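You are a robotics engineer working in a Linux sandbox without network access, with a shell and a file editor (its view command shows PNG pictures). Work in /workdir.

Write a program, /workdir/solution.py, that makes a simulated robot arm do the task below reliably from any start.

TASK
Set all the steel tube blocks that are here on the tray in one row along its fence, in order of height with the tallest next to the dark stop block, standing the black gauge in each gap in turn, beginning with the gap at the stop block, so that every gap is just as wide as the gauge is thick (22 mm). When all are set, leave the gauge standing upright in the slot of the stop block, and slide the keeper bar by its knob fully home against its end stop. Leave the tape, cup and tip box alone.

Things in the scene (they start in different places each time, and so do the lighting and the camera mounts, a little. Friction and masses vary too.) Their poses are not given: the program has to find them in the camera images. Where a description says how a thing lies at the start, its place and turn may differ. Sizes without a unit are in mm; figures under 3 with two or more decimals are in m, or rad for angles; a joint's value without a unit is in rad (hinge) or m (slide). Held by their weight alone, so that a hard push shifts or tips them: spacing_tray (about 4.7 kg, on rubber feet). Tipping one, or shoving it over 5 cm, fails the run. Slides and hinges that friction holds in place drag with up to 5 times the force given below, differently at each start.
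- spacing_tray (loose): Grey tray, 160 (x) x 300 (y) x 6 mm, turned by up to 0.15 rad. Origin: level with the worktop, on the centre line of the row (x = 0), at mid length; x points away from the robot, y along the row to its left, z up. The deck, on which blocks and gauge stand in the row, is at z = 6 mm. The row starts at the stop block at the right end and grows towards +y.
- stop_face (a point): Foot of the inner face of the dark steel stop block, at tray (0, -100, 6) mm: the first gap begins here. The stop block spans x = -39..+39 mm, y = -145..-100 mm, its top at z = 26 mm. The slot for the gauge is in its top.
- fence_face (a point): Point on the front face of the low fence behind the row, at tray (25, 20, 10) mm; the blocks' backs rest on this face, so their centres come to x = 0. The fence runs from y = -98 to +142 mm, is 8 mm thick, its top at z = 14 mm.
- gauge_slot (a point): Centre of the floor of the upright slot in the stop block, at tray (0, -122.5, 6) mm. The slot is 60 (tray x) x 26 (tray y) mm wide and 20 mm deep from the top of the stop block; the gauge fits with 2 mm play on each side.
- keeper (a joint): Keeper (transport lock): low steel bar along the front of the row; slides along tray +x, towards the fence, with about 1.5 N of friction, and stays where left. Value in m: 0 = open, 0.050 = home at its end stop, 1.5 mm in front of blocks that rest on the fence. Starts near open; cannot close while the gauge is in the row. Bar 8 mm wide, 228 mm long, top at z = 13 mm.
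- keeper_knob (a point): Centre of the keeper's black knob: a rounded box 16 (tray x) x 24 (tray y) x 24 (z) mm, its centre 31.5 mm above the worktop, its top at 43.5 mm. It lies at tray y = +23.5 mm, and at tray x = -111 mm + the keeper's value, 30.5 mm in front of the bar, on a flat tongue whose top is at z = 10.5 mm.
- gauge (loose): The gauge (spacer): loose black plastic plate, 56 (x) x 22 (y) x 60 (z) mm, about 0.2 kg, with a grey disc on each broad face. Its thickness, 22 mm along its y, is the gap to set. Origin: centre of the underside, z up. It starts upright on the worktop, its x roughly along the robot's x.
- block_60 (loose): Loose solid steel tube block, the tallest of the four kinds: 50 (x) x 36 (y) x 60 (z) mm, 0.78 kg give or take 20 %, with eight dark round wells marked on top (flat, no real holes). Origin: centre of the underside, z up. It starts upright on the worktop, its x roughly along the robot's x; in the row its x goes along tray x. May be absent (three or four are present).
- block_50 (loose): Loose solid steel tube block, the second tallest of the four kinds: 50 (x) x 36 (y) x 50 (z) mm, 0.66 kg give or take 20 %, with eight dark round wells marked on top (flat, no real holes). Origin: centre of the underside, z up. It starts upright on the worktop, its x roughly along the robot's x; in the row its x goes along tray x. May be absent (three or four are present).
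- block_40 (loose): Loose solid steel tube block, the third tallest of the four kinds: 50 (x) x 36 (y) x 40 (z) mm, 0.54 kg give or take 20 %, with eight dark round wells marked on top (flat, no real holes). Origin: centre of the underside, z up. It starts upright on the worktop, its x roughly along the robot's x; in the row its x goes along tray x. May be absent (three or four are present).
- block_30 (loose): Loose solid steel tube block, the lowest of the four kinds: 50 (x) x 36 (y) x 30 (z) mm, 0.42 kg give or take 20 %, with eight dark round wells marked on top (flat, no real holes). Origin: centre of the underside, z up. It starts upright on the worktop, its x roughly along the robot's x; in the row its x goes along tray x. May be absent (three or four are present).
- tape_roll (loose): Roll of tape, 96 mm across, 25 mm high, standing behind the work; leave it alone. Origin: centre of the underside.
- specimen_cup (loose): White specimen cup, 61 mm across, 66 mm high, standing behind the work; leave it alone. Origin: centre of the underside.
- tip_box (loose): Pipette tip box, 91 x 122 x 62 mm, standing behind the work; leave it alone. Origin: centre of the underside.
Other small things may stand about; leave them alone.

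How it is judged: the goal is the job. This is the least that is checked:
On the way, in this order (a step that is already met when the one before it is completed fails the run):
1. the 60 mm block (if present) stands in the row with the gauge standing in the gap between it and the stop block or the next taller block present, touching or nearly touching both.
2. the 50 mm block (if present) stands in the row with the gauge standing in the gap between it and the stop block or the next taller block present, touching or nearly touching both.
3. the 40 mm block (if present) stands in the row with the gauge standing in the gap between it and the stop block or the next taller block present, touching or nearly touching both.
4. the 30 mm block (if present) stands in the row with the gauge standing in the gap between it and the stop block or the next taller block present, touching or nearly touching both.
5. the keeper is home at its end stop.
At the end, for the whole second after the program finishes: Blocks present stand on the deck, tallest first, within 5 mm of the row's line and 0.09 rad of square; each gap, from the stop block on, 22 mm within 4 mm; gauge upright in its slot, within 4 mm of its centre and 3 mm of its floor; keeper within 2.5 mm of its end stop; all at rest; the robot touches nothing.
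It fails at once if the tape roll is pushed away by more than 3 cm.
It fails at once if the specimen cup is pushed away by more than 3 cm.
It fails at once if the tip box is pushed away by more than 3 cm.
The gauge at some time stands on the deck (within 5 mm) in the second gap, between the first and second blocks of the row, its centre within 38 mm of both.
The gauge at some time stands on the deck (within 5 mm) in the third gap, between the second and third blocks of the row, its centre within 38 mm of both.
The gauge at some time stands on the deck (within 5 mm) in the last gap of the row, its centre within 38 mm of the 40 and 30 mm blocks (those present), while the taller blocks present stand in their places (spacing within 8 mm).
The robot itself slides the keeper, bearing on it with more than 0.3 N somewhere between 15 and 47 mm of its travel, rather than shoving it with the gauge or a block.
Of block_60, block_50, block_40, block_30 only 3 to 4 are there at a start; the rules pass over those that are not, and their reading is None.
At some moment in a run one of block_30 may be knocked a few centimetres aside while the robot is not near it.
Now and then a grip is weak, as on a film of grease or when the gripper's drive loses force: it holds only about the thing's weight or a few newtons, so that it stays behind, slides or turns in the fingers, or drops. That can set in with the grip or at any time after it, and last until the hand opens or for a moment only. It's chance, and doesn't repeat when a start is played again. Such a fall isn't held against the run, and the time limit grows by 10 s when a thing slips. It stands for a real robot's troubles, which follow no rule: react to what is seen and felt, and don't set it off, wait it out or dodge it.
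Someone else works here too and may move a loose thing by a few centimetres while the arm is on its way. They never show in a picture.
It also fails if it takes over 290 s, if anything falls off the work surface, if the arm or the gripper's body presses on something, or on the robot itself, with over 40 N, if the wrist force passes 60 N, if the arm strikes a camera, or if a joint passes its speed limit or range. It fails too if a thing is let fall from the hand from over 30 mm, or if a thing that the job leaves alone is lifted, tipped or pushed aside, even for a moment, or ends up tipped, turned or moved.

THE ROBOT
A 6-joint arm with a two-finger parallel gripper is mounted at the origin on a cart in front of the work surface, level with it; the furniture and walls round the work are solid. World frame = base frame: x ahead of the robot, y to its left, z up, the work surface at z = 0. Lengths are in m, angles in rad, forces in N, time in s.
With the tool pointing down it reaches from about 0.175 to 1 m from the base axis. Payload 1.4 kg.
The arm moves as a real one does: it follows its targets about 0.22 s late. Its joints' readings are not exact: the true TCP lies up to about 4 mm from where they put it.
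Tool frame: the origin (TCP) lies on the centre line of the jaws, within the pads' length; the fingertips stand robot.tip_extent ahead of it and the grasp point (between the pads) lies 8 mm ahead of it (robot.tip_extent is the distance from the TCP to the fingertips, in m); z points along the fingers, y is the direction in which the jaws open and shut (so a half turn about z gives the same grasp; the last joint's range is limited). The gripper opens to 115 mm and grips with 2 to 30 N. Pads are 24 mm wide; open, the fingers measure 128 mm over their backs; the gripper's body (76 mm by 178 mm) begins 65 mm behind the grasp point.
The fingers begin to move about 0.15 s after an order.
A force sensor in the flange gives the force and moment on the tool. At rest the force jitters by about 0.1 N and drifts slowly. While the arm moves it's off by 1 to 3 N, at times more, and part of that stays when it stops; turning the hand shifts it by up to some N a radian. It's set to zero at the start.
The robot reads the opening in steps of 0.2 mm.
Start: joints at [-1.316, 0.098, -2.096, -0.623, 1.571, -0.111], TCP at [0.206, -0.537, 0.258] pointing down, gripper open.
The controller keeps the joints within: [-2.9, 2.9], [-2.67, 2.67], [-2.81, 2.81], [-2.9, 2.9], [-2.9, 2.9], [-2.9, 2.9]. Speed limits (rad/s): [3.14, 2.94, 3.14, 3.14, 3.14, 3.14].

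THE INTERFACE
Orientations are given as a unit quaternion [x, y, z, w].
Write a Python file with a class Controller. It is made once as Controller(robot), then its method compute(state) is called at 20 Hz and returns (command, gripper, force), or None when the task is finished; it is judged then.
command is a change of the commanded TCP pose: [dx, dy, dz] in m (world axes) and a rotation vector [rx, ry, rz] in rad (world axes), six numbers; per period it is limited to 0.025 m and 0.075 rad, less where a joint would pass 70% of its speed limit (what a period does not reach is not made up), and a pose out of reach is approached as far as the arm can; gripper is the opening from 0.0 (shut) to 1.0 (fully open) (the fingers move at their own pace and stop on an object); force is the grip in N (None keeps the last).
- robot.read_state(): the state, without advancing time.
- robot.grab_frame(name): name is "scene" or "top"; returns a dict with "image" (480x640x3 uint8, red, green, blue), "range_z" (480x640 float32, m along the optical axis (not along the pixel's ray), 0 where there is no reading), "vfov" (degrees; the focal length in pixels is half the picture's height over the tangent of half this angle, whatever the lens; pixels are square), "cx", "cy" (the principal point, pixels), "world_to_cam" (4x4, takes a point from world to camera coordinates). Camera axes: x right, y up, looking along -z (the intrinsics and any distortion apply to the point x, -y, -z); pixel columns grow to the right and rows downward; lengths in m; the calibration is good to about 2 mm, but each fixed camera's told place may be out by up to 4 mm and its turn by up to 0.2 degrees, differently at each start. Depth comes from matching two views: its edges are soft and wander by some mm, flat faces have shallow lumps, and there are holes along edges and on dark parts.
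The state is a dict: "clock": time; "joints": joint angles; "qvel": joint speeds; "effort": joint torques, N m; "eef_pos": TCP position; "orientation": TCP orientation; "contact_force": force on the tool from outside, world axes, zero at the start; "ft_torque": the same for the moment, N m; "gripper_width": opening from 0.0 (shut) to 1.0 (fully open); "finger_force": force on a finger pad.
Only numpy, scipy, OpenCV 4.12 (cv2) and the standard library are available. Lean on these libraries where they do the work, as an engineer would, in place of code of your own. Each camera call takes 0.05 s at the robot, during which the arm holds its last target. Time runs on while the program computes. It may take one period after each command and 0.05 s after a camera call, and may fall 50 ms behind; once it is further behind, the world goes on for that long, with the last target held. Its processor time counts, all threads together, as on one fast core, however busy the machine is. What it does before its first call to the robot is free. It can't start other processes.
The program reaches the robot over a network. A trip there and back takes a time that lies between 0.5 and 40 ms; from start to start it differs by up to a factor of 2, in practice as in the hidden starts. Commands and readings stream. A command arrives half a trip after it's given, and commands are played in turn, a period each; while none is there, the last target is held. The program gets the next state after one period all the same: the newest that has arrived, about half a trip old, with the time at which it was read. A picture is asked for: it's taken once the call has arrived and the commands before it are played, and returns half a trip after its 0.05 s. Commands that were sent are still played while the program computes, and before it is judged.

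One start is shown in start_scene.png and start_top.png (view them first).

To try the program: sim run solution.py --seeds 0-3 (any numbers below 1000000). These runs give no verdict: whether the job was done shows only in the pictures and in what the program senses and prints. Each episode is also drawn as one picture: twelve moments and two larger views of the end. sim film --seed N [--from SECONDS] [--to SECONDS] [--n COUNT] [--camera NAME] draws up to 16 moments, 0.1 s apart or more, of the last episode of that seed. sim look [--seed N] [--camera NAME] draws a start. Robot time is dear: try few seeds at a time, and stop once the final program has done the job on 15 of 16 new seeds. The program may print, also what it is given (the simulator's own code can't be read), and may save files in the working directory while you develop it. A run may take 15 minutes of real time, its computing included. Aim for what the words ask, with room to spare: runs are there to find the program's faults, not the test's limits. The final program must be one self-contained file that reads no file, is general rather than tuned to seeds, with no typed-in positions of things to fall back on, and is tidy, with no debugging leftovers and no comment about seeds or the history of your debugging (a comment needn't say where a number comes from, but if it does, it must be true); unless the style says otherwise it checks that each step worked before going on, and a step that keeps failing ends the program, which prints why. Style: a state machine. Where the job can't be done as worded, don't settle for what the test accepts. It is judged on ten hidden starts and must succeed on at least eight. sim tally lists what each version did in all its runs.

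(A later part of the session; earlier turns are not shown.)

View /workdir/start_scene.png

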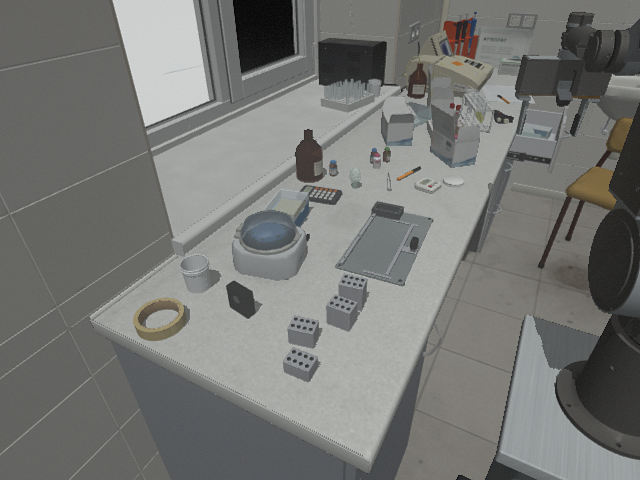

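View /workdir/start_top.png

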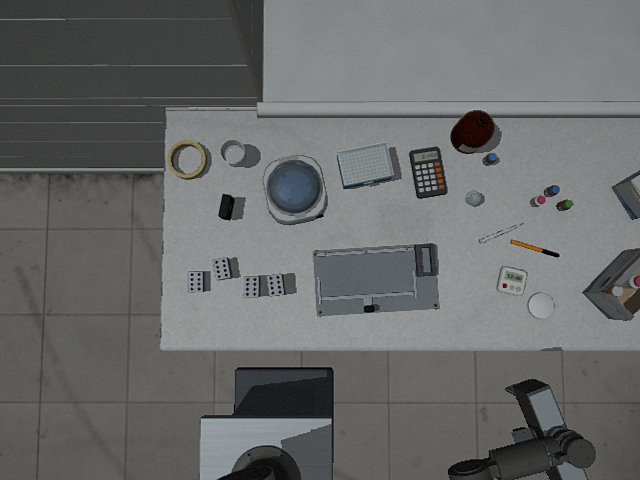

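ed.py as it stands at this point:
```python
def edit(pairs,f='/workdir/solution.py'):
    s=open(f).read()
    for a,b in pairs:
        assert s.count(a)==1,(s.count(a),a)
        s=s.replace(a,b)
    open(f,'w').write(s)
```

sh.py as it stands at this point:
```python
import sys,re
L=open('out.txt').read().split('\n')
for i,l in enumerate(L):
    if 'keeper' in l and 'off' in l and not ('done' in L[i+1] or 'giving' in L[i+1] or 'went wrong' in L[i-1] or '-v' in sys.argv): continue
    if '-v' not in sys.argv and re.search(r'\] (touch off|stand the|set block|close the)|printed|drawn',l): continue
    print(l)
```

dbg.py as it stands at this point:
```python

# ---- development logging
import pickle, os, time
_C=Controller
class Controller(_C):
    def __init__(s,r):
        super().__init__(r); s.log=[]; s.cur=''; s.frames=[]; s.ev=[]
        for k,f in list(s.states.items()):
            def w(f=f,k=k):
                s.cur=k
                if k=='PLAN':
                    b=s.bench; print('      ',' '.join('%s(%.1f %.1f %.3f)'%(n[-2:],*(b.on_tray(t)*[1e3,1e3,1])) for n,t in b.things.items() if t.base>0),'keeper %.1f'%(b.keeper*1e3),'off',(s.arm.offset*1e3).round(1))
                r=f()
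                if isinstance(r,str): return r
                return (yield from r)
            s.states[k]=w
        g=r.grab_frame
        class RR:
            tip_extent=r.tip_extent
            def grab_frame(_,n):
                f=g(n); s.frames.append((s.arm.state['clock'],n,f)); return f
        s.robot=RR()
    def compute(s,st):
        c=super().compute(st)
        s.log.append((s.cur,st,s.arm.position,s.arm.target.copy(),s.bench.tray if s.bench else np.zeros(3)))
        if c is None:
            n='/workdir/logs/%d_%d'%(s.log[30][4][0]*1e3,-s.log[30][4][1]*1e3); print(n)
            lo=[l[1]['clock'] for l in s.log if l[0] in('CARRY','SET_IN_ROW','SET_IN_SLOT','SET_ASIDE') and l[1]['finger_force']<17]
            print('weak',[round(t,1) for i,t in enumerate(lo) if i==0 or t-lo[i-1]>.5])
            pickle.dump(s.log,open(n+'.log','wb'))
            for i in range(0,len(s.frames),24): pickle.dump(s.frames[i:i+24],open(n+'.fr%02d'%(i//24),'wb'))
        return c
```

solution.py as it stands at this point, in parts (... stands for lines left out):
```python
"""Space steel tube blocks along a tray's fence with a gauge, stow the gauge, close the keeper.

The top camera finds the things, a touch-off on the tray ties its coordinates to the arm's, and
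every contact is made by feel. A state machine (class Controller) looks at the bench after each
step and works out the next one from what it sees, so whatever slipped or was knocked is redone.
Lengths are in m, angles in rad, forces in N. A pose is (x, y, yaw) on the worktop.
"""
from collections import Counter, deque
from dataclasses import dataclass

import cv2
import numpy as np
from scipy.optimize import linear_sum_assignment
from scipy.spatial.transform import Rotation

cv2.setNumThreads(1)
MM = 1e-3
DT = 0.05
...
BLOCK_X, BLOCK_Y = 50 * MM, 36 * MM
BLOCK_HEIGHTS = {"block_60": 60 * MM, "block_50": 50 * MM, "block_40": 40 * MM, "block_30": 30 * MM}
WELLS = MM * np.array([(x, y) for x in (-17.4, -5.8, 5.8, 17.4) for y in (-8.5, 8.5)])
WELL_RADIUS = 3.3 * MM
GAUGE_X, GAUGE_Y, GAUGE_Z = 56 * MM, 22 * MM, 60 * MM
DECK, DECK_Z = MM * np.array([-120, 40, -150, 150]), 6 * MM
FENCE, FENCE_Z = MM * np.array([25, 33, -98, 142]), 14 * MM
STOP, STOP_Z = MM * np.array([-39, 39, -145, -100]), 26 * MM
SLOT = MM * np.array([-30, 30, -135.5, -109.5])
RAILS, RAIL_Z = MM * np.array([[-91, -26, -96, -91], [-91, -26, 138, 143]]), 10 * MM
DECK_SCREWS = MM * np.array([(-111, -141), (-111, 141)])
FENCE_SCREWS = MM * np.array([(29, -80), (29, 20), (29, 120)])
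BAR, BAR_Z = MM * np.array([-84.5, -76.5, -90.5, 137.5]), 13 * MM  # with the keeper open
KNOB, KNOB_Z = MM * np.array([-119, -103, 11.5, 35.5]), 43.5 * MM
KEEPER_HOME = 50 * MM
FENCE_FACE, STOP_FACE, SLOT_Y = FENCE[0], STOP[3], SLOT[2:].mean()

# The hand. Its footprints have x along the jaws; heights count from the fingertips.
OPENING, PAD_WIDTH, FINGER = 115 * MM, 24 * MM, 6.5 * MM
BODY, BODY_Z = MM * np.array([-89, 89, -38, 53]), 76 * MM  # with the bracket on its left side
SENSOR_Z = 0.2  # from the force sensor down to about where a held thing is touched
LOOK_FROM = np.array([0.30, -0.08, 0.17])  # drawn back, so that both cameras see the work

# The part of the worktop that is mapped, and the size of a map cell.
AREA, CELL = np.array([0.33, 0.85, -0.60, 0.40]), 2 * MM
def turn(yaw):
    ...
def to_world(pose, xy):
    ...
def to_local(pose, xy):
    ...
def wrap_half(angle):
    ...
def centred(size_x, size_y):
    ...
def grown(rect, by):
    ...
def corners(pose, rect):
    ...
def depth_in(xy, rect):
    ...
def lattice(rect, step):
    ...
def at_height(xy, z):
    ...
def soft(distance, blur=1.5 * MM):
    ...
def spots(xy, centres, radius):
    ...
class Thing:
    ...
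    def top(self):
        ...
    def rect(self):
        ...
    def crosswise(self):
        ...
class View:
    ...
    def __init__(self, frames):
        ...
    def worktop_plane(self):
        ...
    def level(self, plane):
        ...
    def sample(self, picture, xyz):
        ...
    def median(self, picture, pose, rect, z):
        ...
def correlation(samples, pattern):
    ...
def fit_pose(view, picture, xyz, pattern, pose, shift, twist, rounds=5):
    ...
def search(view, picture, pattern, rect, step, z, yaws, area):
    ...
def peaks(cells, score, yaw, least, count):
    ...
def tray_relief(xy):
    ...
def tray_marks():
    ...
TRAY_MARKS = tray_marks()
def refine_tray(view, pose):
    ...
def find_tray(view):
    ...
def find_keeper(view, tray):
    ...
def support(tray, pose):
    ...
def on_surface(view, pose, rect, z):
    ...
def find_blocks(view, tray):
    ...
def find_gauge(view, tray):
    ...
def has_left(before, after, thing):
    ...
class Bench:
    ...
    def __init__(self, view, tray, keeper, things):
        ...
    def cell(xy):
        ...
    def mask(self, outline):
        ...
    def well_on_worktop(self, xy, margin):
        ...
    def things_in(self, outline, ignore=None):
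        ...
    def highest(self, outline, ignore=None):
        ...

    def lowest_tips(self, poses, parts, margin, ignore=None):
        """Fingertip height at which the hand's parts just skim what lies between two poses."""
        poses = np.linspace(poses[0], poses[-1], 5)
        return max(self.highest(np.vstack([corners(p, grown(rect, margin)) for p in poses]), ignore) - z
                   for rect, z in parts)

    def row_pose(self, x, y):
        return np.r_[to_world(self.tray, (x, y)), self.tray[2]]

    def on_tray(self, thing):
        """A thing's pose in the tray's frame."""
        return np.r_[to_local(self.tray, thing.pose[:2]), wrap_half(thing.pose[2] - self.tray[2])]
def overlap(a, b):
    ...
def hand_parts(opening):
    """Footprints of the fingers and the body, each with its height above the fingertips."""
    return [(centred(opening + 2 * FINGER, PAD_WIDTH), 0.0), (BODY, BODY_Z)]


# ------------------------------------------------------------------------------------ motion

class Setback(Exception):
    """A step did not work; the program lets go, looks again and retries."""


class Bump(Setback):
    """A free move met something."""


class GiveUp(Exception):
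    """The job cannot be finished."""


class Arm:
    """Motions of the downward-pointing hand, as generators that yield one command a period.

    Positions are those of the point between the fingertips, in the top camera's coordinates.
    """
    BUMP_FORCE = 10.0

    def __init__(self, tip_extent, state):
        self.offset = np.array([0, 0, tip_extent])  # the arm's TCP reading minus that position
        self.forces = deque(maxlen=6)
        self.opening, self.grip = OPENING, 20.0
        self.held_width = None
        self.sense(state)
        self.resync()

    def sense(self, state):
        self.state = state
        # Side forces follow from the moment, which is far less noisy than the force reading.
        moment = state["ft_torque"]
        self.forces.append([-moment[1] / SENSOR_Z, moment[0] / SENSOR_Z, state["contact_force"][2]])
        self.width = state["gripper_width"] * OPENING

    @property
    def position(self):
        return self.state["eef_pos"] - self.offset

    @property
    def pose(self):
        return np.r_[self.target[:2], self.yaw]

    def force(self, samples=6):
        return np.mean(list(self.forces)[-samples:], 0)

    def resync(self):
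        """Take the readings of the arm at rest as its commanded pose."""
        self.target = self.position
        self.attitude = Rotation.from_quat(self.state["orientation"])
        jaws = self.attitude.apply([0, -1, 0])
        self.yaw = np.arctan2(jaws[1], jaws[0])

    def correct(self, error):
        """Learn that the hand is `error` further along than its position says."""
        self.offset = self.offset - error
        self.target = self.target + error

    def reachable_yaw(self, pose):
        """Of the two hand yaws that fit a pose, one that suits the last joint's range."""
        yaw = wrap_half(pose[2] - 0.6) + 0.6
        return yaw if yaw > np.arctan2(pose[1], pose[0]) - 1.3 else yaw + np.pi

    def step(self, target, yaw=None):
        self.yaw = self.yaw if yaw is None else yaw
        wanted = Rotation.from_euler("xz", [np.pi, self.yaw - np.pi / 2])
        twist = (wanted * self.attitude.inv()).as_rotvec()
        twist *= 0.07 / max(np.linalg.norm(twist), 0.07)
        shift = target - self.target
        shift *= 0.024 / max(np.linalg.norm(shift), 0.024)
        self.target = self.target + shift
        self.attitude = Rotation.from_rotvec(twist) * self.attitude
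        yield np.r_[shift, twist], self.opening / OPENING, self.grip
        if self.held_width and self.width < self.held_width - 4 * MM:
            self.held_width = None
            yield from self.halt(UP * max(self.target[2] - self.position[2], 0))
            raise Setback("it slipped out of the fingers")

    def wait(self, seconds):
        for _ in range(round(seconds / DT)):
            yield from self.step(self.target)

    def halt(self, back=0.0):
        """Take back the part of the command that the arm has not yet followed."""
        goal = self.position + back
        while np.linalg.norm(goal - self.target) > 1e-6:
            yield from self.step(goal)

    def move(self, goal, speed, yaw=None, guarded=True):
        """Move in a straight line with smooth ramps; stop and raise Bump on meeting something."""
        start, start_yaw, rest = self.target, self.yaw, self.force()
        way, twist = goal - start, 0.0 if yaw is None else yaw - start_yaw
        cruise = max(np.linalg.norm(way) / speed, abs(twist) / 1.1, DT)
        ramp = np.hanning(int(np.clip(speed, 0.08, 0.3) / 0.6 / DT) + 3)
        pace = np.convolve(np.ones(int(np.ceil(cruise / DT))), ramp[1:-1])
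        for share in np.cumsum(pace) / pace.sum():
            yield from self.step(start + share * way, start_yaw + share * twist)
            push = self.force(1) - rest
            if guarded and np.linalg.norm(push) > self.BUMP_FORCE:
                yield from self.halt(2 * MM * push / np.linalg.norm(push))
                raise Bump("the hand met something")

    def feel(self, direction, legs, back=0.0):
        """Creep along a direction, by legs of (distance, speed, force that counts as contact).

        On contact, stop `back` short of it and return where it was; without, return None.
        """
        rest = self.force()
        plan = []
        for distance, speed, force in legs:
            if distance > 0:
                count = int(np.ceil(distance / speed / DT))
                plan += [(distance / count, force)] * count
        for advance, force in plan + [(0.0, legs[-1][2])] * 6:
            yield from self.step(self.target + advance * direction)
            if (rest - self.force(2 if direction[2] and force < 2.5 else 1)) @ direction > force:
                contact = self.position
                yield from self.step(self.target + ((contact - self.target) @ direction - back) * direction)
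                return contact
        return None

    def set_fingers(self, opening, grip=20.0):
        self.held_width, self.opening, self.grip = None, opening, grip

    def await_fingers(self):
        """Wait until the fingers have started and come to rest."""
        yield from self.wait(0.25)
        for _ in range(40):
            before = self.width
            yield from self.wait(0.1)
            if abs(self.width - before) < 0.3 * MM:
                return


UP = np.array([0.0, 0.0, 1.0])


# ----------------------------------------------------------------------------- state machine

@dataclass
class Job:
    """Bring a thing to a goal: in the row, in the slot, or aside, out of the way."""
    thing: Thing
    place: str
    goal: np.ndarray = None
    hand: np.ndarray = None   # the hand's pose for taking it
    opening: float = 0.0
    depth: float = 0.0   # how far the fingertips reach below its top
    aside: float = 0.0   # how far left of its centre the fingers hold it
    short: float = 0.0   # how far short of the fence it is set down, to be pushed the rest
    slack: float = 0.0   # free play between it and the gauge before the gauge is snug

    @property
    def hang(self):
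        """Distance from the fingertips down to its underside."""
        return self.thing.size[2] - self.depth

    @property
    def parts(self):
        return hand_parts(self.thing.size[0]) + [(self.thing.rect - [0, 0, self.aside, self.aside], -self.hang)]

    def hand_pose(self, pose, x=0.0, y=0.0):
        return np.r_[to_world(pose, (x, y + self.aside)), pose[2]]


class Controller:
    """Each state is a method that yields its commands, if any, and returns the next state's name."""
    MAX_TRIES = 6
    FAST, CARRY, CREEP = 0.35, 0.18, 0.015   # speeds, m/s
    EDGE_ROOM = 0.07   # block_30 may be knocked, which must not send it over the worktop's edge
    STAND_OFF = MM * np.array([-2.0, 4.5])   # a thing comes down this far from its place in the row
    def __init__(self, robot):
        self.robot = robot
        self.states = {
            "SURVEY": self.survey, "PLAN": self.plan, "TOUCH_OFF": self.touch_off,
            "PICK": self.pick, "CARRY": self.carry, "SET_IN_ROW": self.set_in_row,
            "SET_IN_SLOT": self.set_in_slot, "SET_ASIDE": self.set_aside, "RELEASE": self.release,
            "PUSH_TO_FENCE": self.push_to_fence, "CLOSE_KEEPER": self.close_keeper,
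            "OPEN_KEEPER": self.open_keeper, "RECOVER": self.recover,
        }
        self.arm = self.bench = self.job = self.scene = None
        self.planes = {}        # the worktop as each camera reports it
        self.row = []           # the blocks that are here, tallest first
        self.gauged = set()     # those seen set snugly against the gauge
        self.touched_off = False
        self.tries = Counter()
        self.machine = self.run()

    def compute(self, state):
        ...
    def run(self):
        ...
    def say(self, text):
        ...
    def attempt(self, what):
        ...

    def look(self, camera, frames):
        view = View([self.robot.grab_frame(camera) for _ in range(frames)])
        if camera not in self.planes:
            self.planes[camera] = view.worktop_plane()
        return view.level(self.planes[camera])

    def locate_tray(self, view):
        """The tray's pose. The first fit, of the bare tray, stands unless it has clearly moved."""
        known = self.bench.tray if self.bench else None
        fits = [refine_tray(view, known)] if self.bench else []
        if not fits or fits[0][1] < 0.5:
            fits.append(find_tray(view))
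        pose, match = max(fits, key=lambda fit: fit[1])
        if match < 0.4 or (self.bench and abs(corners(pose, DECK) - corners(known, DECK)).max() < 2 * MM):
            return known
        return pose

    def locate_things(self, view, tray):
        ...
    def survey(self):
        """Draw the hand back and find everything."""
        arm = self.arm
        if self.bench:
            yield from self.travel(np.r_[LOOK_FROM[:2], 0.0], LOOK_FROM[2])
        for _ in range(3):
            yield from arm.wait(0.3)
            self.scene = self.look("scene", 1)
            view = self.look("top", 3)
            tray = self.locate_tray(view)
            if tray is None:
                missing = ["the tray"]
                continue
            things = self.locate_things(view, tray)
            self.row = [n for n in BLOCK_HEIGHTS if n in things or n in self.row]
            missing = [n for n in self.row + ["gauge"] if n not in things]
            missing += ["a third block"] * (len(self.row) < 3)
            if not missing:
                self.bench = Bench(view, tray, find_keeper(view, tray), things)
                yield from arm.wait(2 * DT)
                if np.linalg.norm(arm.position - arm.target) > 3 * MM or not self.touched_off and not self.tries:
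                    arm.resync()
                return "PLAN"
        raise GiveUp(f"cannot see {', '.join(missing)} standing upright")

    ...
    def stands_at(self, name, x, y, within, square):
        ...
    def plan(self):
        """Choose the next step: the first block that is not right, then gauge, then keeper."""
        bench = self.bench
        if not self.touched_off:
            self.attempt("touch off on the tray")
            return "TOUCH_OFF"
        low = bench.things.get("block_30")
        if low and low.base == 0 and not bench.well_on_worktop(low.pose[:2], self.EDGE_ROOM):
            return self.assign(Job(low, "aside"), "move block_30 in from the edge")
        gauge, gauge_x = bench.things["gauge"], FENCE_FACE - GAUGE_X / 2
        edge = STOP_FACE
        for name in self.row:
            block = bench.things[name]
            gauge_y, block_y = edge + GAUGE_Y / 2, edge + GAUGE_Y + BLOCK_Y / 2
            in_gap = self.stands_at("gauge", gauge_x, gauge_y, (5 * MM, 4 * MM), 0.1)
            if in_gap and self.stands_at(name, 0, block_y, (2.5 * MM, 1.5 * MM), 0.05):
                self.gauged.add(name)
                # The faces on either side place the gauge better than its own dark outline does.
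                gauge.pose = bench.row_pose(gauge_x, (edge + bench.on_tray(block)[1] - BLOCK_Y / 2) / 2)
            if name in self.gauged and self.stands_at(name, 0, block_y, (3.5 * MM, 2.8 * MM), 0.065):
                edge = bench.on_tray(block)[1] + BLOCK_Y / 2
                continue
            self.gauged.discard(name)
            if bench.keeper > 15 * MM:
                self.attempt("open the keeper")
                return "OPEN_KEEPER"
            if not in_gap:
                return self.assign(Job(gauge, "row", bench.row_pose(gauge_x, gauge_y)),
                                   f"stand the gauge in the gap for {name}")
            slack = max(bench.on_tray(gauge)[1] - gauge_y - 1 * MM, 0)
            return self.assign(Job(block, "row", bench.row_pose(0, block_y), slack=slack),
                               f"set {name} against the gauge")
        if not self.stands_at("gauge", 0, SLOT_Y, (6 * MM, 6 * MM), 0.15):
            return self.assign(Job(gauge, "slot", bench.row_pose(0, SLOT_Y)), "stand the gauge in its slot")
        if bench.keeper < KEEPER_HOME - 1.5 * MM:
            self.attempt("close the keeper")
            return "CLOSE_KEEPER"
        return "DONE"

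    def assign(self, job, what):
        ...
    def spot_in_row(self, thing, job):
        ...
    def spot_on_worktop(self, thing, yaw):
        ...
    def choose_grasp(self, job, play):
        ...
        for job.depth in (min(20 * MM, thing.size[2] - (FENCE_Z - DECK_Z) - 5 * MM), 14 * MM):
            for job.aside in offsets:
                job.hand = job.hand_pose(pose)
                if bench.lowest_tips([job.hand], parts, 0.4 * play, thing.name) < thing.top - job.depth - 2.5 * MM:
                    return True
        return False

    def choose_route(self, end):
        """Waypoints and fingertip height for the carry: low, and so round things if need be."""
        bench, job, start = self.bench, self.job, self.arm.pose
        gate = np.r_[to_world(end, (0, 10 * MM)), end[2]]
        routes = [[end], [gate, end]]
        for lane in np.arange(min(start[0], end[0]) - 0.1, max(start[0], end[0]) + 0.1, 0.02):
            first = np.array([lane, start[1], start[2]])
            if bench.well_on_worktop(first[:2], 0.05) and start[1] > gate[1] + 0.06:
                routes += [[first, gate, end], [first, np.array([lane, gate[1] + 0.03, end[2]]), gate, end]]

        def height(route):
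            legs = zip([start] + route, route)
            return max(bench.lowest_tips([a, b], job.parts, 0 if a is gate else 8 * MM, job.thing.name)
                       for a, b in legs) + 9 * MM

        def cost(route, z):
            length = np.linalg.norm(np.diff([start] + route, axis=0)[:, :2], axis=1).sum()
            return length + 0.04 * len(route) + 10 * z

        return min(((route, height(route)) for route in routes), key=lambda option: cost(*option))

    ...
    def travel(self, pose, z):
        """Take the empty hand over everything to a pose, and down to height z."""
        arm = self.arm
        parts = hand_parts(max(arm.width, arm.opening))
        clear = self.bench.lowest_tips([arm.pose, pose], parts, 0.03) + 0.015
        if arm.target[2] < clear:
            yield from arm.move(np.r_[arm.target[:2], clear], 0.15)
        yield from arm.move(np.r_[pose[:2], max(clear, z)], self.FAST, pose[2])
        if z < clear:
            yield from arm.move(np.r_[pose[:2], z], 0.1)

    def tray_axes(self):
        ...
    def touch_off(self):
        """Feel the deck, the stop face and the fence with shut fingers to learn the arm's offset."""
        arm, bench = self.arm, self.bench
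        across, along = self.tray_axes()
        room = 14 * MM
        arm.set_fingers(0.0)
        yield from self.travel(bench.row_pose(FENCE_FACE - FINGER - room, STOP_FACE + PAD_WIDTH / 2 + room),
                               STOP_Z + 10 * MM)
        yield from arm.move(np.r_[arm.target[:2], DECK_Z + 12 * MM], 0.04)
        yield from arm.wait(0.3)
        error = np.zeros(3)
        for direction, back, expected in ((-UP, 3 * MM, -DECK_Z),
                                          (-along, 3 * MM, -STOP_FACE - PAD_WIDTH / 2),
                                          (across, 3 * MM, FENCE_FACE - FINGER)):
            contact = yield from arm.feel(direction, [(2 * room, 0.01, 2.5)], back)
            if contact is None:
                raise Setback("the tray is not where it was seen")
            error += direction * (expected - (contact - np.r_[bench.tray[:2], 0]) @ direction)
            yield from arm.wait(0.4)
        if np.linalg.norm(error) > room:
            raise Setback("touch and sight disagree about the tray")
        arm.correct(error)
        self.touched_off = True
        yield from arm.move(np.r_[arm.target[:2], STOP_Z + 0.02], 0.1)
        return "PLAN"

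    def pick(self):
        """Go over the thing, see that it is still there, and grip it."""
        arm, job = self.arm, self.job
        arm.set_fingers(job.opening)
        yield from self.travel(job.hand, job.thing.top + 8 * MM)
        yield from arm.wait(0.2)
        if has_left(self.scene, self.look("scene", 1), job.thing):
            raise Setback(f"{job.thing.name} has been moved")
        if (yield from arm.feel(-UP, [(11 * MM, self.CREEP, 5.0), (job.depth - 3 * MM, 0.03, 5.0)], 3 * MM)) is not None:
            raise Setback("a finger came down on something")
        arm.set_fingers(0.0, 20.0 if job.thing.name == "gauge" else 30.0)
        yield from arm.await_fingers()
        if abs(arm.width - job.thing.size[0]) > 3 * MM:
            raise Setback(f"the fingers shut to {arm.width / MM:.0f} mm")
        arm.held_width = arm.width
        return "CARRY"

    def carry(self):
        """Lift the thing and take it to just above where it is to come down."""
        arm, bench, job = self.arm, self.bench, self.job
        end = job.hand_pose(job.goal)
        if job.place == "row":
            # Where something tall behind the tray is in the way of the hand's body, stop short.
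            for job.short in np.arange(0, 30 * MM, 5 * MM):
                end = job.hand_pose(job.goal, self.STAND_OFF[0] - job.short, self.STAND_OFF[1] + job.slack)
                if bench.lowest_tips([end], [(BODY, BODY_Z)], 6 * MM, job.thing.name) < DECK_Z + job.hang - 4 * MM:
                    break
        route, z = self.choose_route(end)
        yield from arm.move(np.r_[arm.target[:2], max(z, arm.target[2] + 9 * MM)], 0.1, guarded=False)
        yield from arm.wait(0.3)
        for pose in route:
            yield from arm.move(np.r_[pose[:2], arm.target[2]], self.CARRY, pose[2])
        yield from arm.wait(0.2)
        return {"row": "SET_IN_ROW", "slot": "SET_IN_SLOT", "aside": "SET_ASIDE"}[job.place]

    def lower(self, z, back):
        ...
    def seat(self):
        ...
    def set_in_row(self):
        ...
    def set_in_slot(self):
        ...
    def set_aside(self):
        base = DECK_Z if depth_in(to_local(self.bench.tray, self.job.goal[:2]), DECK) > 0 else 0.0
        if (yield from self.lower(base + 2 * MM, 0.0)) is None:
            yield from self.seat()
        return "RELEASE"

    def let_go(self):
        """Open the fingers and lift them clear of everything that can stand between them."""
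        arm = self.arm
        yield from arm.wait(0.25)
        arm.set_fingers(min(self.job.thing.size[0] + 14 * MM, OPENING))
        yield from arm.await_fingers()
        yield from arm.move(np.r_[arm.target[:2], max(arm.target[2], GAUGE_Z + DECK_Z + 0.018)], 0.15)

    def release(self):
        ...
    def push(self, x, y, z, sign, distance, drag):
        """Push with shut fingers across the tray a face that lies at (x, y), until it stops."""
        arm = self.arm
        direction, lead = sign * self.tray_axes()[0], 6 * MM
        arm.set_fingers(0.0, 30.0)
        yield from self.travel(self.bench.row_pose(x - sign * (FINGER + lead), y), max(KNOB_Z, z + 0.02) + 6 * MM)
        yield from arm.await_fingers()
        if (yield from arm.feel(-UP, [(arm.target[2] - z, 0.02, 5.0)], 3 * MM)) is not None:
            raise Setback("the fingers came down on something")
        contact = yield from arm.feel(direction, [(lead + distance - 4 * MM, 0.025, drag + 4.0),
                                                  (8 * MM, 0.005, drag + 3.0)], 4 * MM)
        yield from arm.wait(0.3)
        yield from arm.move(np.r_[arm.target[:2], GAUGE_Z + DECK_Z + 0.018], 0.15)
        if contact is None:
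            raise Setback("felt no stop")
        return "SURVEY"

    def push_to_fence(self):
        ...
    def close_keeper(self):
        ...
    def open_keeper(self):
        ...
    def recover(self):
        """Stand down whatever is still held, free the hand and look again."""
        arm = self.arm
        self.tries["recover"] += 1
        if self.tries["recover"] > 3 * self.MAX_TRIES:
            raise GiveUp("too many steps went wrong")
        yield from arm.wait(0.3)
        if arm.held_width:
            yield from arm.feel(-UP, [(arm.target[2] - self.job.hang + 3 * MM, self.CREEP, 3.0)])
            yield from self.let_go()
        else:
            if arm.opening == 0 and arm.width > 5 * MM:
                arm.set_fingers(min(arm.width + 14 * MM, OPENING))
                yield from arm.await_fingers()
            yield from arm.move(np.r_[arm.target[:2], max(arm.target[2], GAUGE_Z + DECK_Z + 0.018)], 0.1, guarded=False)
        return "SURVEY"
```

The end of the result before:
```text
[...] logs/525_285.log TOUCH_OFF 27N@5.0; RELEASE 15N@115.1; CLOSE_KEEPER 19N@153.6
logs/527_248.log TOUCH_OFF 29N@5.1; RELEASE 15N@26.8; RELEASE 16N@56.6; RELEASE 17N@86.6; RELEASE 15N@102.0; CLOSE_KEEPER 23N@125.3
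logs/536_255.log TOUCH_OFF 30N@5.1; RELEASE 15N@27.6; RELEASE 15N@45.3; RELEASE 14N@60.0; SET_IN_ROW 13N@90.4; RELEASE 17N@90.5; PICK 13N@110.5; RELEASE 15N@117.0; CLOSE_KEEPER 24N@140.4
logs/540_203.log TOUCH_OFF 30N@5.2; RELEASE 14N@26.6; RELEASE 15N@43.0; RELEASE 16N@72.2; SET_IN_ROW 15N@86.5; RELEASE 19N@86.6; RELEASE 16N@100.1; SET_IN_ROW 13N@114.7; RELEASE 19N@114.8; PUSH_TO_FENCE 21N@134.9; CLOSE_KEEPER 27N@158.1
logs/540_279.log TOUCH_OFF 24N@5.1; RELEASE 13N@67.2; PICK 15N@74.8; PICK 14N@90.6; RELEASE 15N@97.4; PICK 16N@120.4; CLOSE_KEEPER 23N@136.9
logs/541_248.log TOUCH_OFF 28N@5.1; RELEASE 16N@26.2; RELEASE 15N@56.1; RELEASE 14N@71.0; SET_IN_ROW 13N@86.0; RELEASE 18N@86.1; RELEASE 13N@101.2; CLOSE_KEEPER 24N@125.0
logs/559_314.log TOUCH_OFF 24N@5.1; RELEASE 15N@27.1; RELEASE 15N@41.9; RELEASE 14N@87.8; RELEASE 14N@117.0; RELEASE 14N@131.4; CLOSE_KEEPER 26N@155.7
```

```bash
cd /workdir; python3 - <<'E'
from ed import edit
edit([
("from collections import Counter, deque\nfrom dataclasses import dataclass\n","from collections import Counter, deque\nfrom copy import copy\nfrom dataclasses import dataclass, replace\n"),
("KEEPER_HOME = 50 * MM\n","KEEPER_HOME = 50 * MM\nABOVE_ALL = DECK_Z + GAUGE_Z + 15 * MM  # fingertips this high clear any block or the gauge\nSTRAY = 60 * MM  # how far a thing that is knocked or moved may go\nSTEEL_WEIGHT = 128.0  # of a block, in N per m of its height\n"),
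("""    def row_pose(self, x, y):""","""    def doubting(self, names):
        \"\"\"A copy in which the named things take up all the room they may have strayed into.\"\"\"
        other = copy(self)
        other.things = {n: replace(t, size=np.add(t.size, (2 * STRAY, 2 * STRAY, 0))) if n in names else t
                        for n, t in self.things.items()}
        return other

    def row_pose(self, x, y):"""),
("self.arm = self.bench = self.job = self.scene = None","self.arm = self.bench = self.job = None\n        self.views = {}         # what each camera saw at the last survey"),
("""    def locate_tray(self, view):""","""    def moved_since_survey(self, things):
        \"\"\"Names of those of some things that either camera sees to have left their places.\"\"\"
        now = {camera: self.look(camera, 1) for camera in self.views} if things else {}
        return [t.name for t in things if any(has_left(self.views[c], now[c], t) for c in now)]

    def locate_tray(self, view):"""),
("""            self.scene = self.look("scene", 1)
            view = self.look("top", 3)
""","""            self.views = {"scene": self.look("scene", 1), "top": self.look("top", 3)}
            view = self.views["top"]
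"""),
("""        if self.bench:
            yield from self.travel(np.r_[LOOK""","""        first = self.bench is None
        if not first:
            yield from self.travel(np.r_[LOOK"""),
("if np.linalg.norm(arm.position - arm.target) > 3 * MM or not self.touched_off and not self.tries:","if first or np.linalg.norm(arm.position - arm.target) > 3 * MM:"),
("if low and low.base == 0 and not bench","if low and not self.gauged and not bench"),
("""    EDGE_ROOM = 0.07   # block_30""","""    EDGE_ROOM = STRAY + 10 * MM   # block_30"""),
("""    def choose_route(self, end):""","""    def choose_route(self, bench, end):"""),
("""        bench, job, start = self.bench, self.job, self.arm.pose
""","""        job, start = self.job, self.arm.pose
"""),
("""        clear = self.bench.lowest_tips([arm.pose, pose], parts, 0.03) + 0.015
""","""        clear = max(self.bench.lowest_tips([arm.pose, pose], parts, 0.03) + 0.015, ABOVE_ALL)
"""),
("""        yield from self.travel(job.hand, job.thing.top + 8 * MM)
        yield from arm.wait(0.2)
        if has_left(self.scene, self.look("scene", 1), job.thing):
            raise Setback(f"{job.thing.name} has been moved")
        if (yield from arm.feel(-UP, [(11 * MM, self.CREEP, 5.0), (job.depth - 3 * MM, 0.03, 5.0)], 3 * MM)) is not None:
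            raise Setback("a finger came down on something")
""","""        yield from self.travel(job.hand, max(job.thing.top + 8 * MM, ABOVE_ALL))
        yield from arm.wait(0.2)
        moved = self.moved_since_survey(self.bench.things_in(corners(job.hand, centred(0.22, 0.16))))
        if moved:
            raise Setback(f"{moved[0]} has been moved")
        yield from arm.move(np.r_[job.hand[:2], job.thing.top + 8 * MM], 0.08)
        if (yield from arm.feel(-UP, [(11 * MM, self.CREEP, 5.0), (job.depth - 3 * MM, 0.025, 5.0)], 3 * MM)) is not None:
            raise Setback("a finger came down on something")
        arm.unloaded = arm.force()[2]
"""),
("""        self.held_width = None
        self.sense(state)""","""        self.held_width = None   # the opening while a thing is held
        self.unloaded = 0.0      # the upward force reading just before it was gripped
        self.sense(state)"""),
("""        route, z = self.choose_route(end)
        yield from arm.move(np.r_[arm.target[:2], max(z, arm.target[2] + 9 * MM)], 0.1, guarded=False)
        yield from arm.wait(0.3)
""","""        loose = [t for t in bench.things.values() if t.base == 0 and t.name != job.thing.name]
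        doubtful = self.moved_since_survey(loose) + [t.name for t in loose if t.name == "block_30"]
        route, z = self.choose_route(bench.doubting(doubtful), end)
        yield from arm.move(np.r_[arm.target[:2], max(z, arm.target[2] + 12 * MM)], 0.1, guarded=False)
        yield from arm.wait(0.4)
        least = 0.0 if job.thing.name == "gauge" else 0.55 * STEEL_WEIGHT * job.thing.size[2]
        if arm.unloaded - arm.force(4)[2] < least or arm.state["finger_force"] < 0.75 * arm.grip:
            raise Setback("the grip does not hold it")
"""),
("""max(arm.target[2], GAUGE_Z + DECK_Z + 0.018)], 0.15)""","""max(arm.target[2], ABOVE_ALL)], 0.15)"""),
("""np.r_[arm.target[:2], GAUGE_Z + DECK_Z + 0.018], 0.15)""","""np.r_[arm.target[:2], ABOVE_ALL], 0.15)"""),
("""max(arm.target[2], GAUGE_Z + DECK_Z + 0.018)], 0.1, guarded""","""max(arm.target[2], ABOVE_ALL)], 0.1, guarded"""),
("        yield from arm.move(np.r_[arm.target[:2], STOP_Z + 0.02], 0.1)\n        return \"PLAN\"","        yield from arm.move(np.r_[arm.target[:2], ABOVE_ALL], 0.15)\n        return \"PLAN\""),
("""        base = DECK_Z if depth_in(to_local(self.bench.tray, self.job.goal[:2]), DECK) > 0 else 0.0
        if (yield from self.lower(base + 2 * MM, 0.0)) is None:""","""        if (yield from self.lower(support(self.bench.tray, self.job.goal) + 3 * MM, 0.6 * MM)) is None:"""),
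("""    on_it = (depth_in(to_local(thing.pose, before.points[..., :2]), grown(thing.rect, 8 * MM)) > 0) \\
        & (before.height > thing.top - 15 * MM) & (before.height < thing.top + 8 * MM)
""","""    on_it = (before.height > thing.top - 15 * MM) & (before.height < thing.top + 8 * MM)
    on_it[on_it] = depth_in(to_local(thing.pose, before.points[on_it, :2]), grown(thing.rect, 8 * MM)) > 0
"""),
])
edit([("s.frames.append((s.arm.state['clock'],n,f)); return f","s.frames.append((s.arm.state['clock'],n if s.cur=='SURVEY' else n+'x',f)); return f")],'/workdir/dbg.py')
E
cat > drop.py <<'E'

_D=Controller
class Controller(_D):
    """Development only: open the fingers for a moment at random times to exercise recovery."""
    def __init__(s,r):
        super().__init__(r); s.rng=np.random.default_rng(); s.left=3; s.until=-1; s.at=None; s.j=None
    def compute(s,st):
        c=super().compute(st); t=st['clock']
        if c is None: return c
        if s.cur=='CARRY' and s.job is not s.j:
            s.j=s.job; s.at=t+s.rng.uniform(.8,3.6) if s.left and s.rng.random()<.45 else None
        if s.at and t>s.at and s.arm.held_width:
            s.at=None; s.left-=1; s.until=t+.3; s.w=(s.arm.held_width+.003)/.115
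            print('   DROP %.1f %s'%(t,s.job.thing.name),s.cur,(np.r_[to_local(s.bench.tray,s.arm.position[:2]),s.arm.position[2]-s.job.hang]*1e3).round())
        if t<s.until: c=(c[0],s.w,c[2])
        return c
E
cat solution.py dbg.py drop.py > devdrop.py; sim run devdrop.py --seeds 20-25 > out.txt;python3 sh.py
```

```text
seed 20: stopped at 48.53 s: the force at the wrist passed 60 N (48.53 s, 0.62 s of it while the program computed)
  peaks (forces smoothed over 0.04 s; joint_speed as a share of its limit): {'wrist_N': 61.97, 'joint_speed': 0.4}; upsets: ['block_60 was moved 26 mm at 11.6 s']
       DROP 17.3 gauge CARRY [ 53. 495.  68.]
    [ 18.0 s] CARRY went wrong: it slipped out of the fingers
            keeper 9.8 off [ 1.3  1.6 20.7]
       DROP 47.8 block_60 CARRY [ -0. -37.  23.]
    [ 48.4 s] SET_IN_ROW went wrong: it slipped out of the fingers
seed 21: ran (199.02 s, 2.65 s of it while the program computed)
  peaks (forces smoothed over 0.04 s; joint_speed as a share of its limit): {'wrist_N': 27.88, 'joint_speed': 0.46}; upsets: ['block_30 knocked at 37.8 s']
    [ 18.3 s] CARRY went wrong: it slipped out of the fingers
            keeper 3.8 off [-3.4 -6.9 20.7]
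       DROP 26.8 gauge CARRY [ 60. 403.  34.]
    [ 27.2 s] CARRY went wrong: the grip does not hold it
    [ 27.5 s] RECOVER went wrong: it slipped out of the fingers
            keeper 3.8 off [-3.4 -6.9 20.7]
       DROP 56.0 block_60 CARRY [ -7. 123.  40.]
    [ 56.7 s] CARRY went wrong: it slipped out of the fingers
           60(-20.1 70.7 -0.067) ge(-2.3 -89.5 0.008) keeper 4.0 off [-3.4 -6.9 20.7]
       DROP 64.9 block_60 CARRY [-16.  45.  24.]
    [ 65.5 s] CARRY went wrong: it slipped out of the fingers
           60(-7.6 0.7 0.071) ge(-2.3 -89.4 0.008) keeper 4.0 off [-3.4 -6.9 20.7]
           30(-1.3 113.3 0.001) 40(-0.8 54.6 0.005) 50(-1.0 -2.5 -0.007) 60(-1.3 -60.6 0.001) ge(1.5 -123.4 -0.003) keeper 48.8 off [-3.1 -7.  20.7]
    [197.6 s] done
    /workdir/logs/530_258
    weak [17.7, 27.0, 56.2, 65.1, 117.3]
seed 22: ran (25.02 s, 0.47 s of it while the program computed)
  peaks (forces smoothed over 0.04 s; joint_speed as a share of its limit): {'wrist_N': 22.41, 'joint_speed': 0.45}
       DROP 20.4 gauge CARRY [ 65. 224.  39.]
    [ 21.1 s] CARRY went wrong: it slipped out of the fingers
           ge(195.8 162.7 0.082) keeper 5.4 off [ 0.9 -1.8 20.8]
    [ 23.7 s] giving up: no room for the hand round gauge
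    /workdir/logs/511_292
    weak [20.6]
seed 23: ran (72.7 s, 1.38 s of it while the program computed)
  peaks (forces smoothed over 0.04 s; joint_speed as a share of its limit): {'wrist_N': 27.75, 'joint_speed': 0.45}; upsets: ['block_60 was moved 27 mm at 11.8 s', 'block_30 knocked at 41.9 s']
    [ 13.1 s] PICK went wrong: block_60 has been moved
            keeper 7.6 off [-1.  -2.4 20.7]
       DROP 42.5 block_60 CARRY [-31. 193.  40.]
    [ 43.1 s] CARRY went wrong: it slipped out of the fingers
           ge(-4.1 -89.5 0.012) keeper 7.6 off [-1.1 -2.3 20.7]
    [ 45.7 s] move block_30 in from the edge
       DROP 52.0 block_30 SET_ASIDE [-126.  472.   10.]
    [ 65.8 s] SET_IN_ROW went wrong: did not feel the fence
    [ 70.8 s] giving up: cannot see block_60 standing upright
    /workdir/logs/488_322
    weak [42.7, 52.2]
seed 24: stopped at 54.33 s: the force at the wrist passed 60 N (54.33 s, 0.74 s of it while the program computed)
  peaks (forces smoothed over 0.04 s; joint_speed as a share of its limit): {'wrist_N': 64.91, 'joint_speed': 0.45}; upsets: ['block_60 was moved 35 mm at 13.6 s', 'block_30 knocked at 46.2 s']
    [ 15.2 s] PICK went wrong: block_60 has been moved
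            keeper 5.4 off [ 2.4 -8.6 20.7]
       DROP 44.1 block_60 CARRY [-19. 140.  50.]
    [ 44.7 s] CARRY went wrong: it slipped out of the fingers
           60(-28.6 92.4 -0.109) ge(-5.1 -89.2 0.035) keeper 5.4 off [ 2.3 -8.6 20.7]
       DROP 53.6 block_60 CARRY [ -2. -53.  23.]
    [ 54.2 s] SET_IN_ROW went wrong: it slipped out of the fingers
seed 25: stopped at 88.91 s: the force at the wrist passed 60 N (88.91 s, 0.87 s of it while the program computed)
  peaks (forces smoothed over 0.04 s; joint_speed as a share of its limit): {'wrist_N': 60.13, 'joint_speed': 0.4}
       DROP 88.1 gauge SET_IN_ROW [-5. 35. 37.]
    [ 88.7 s] SET_IN_ROW went wrong: it slipped out of the fingers
6 run
```

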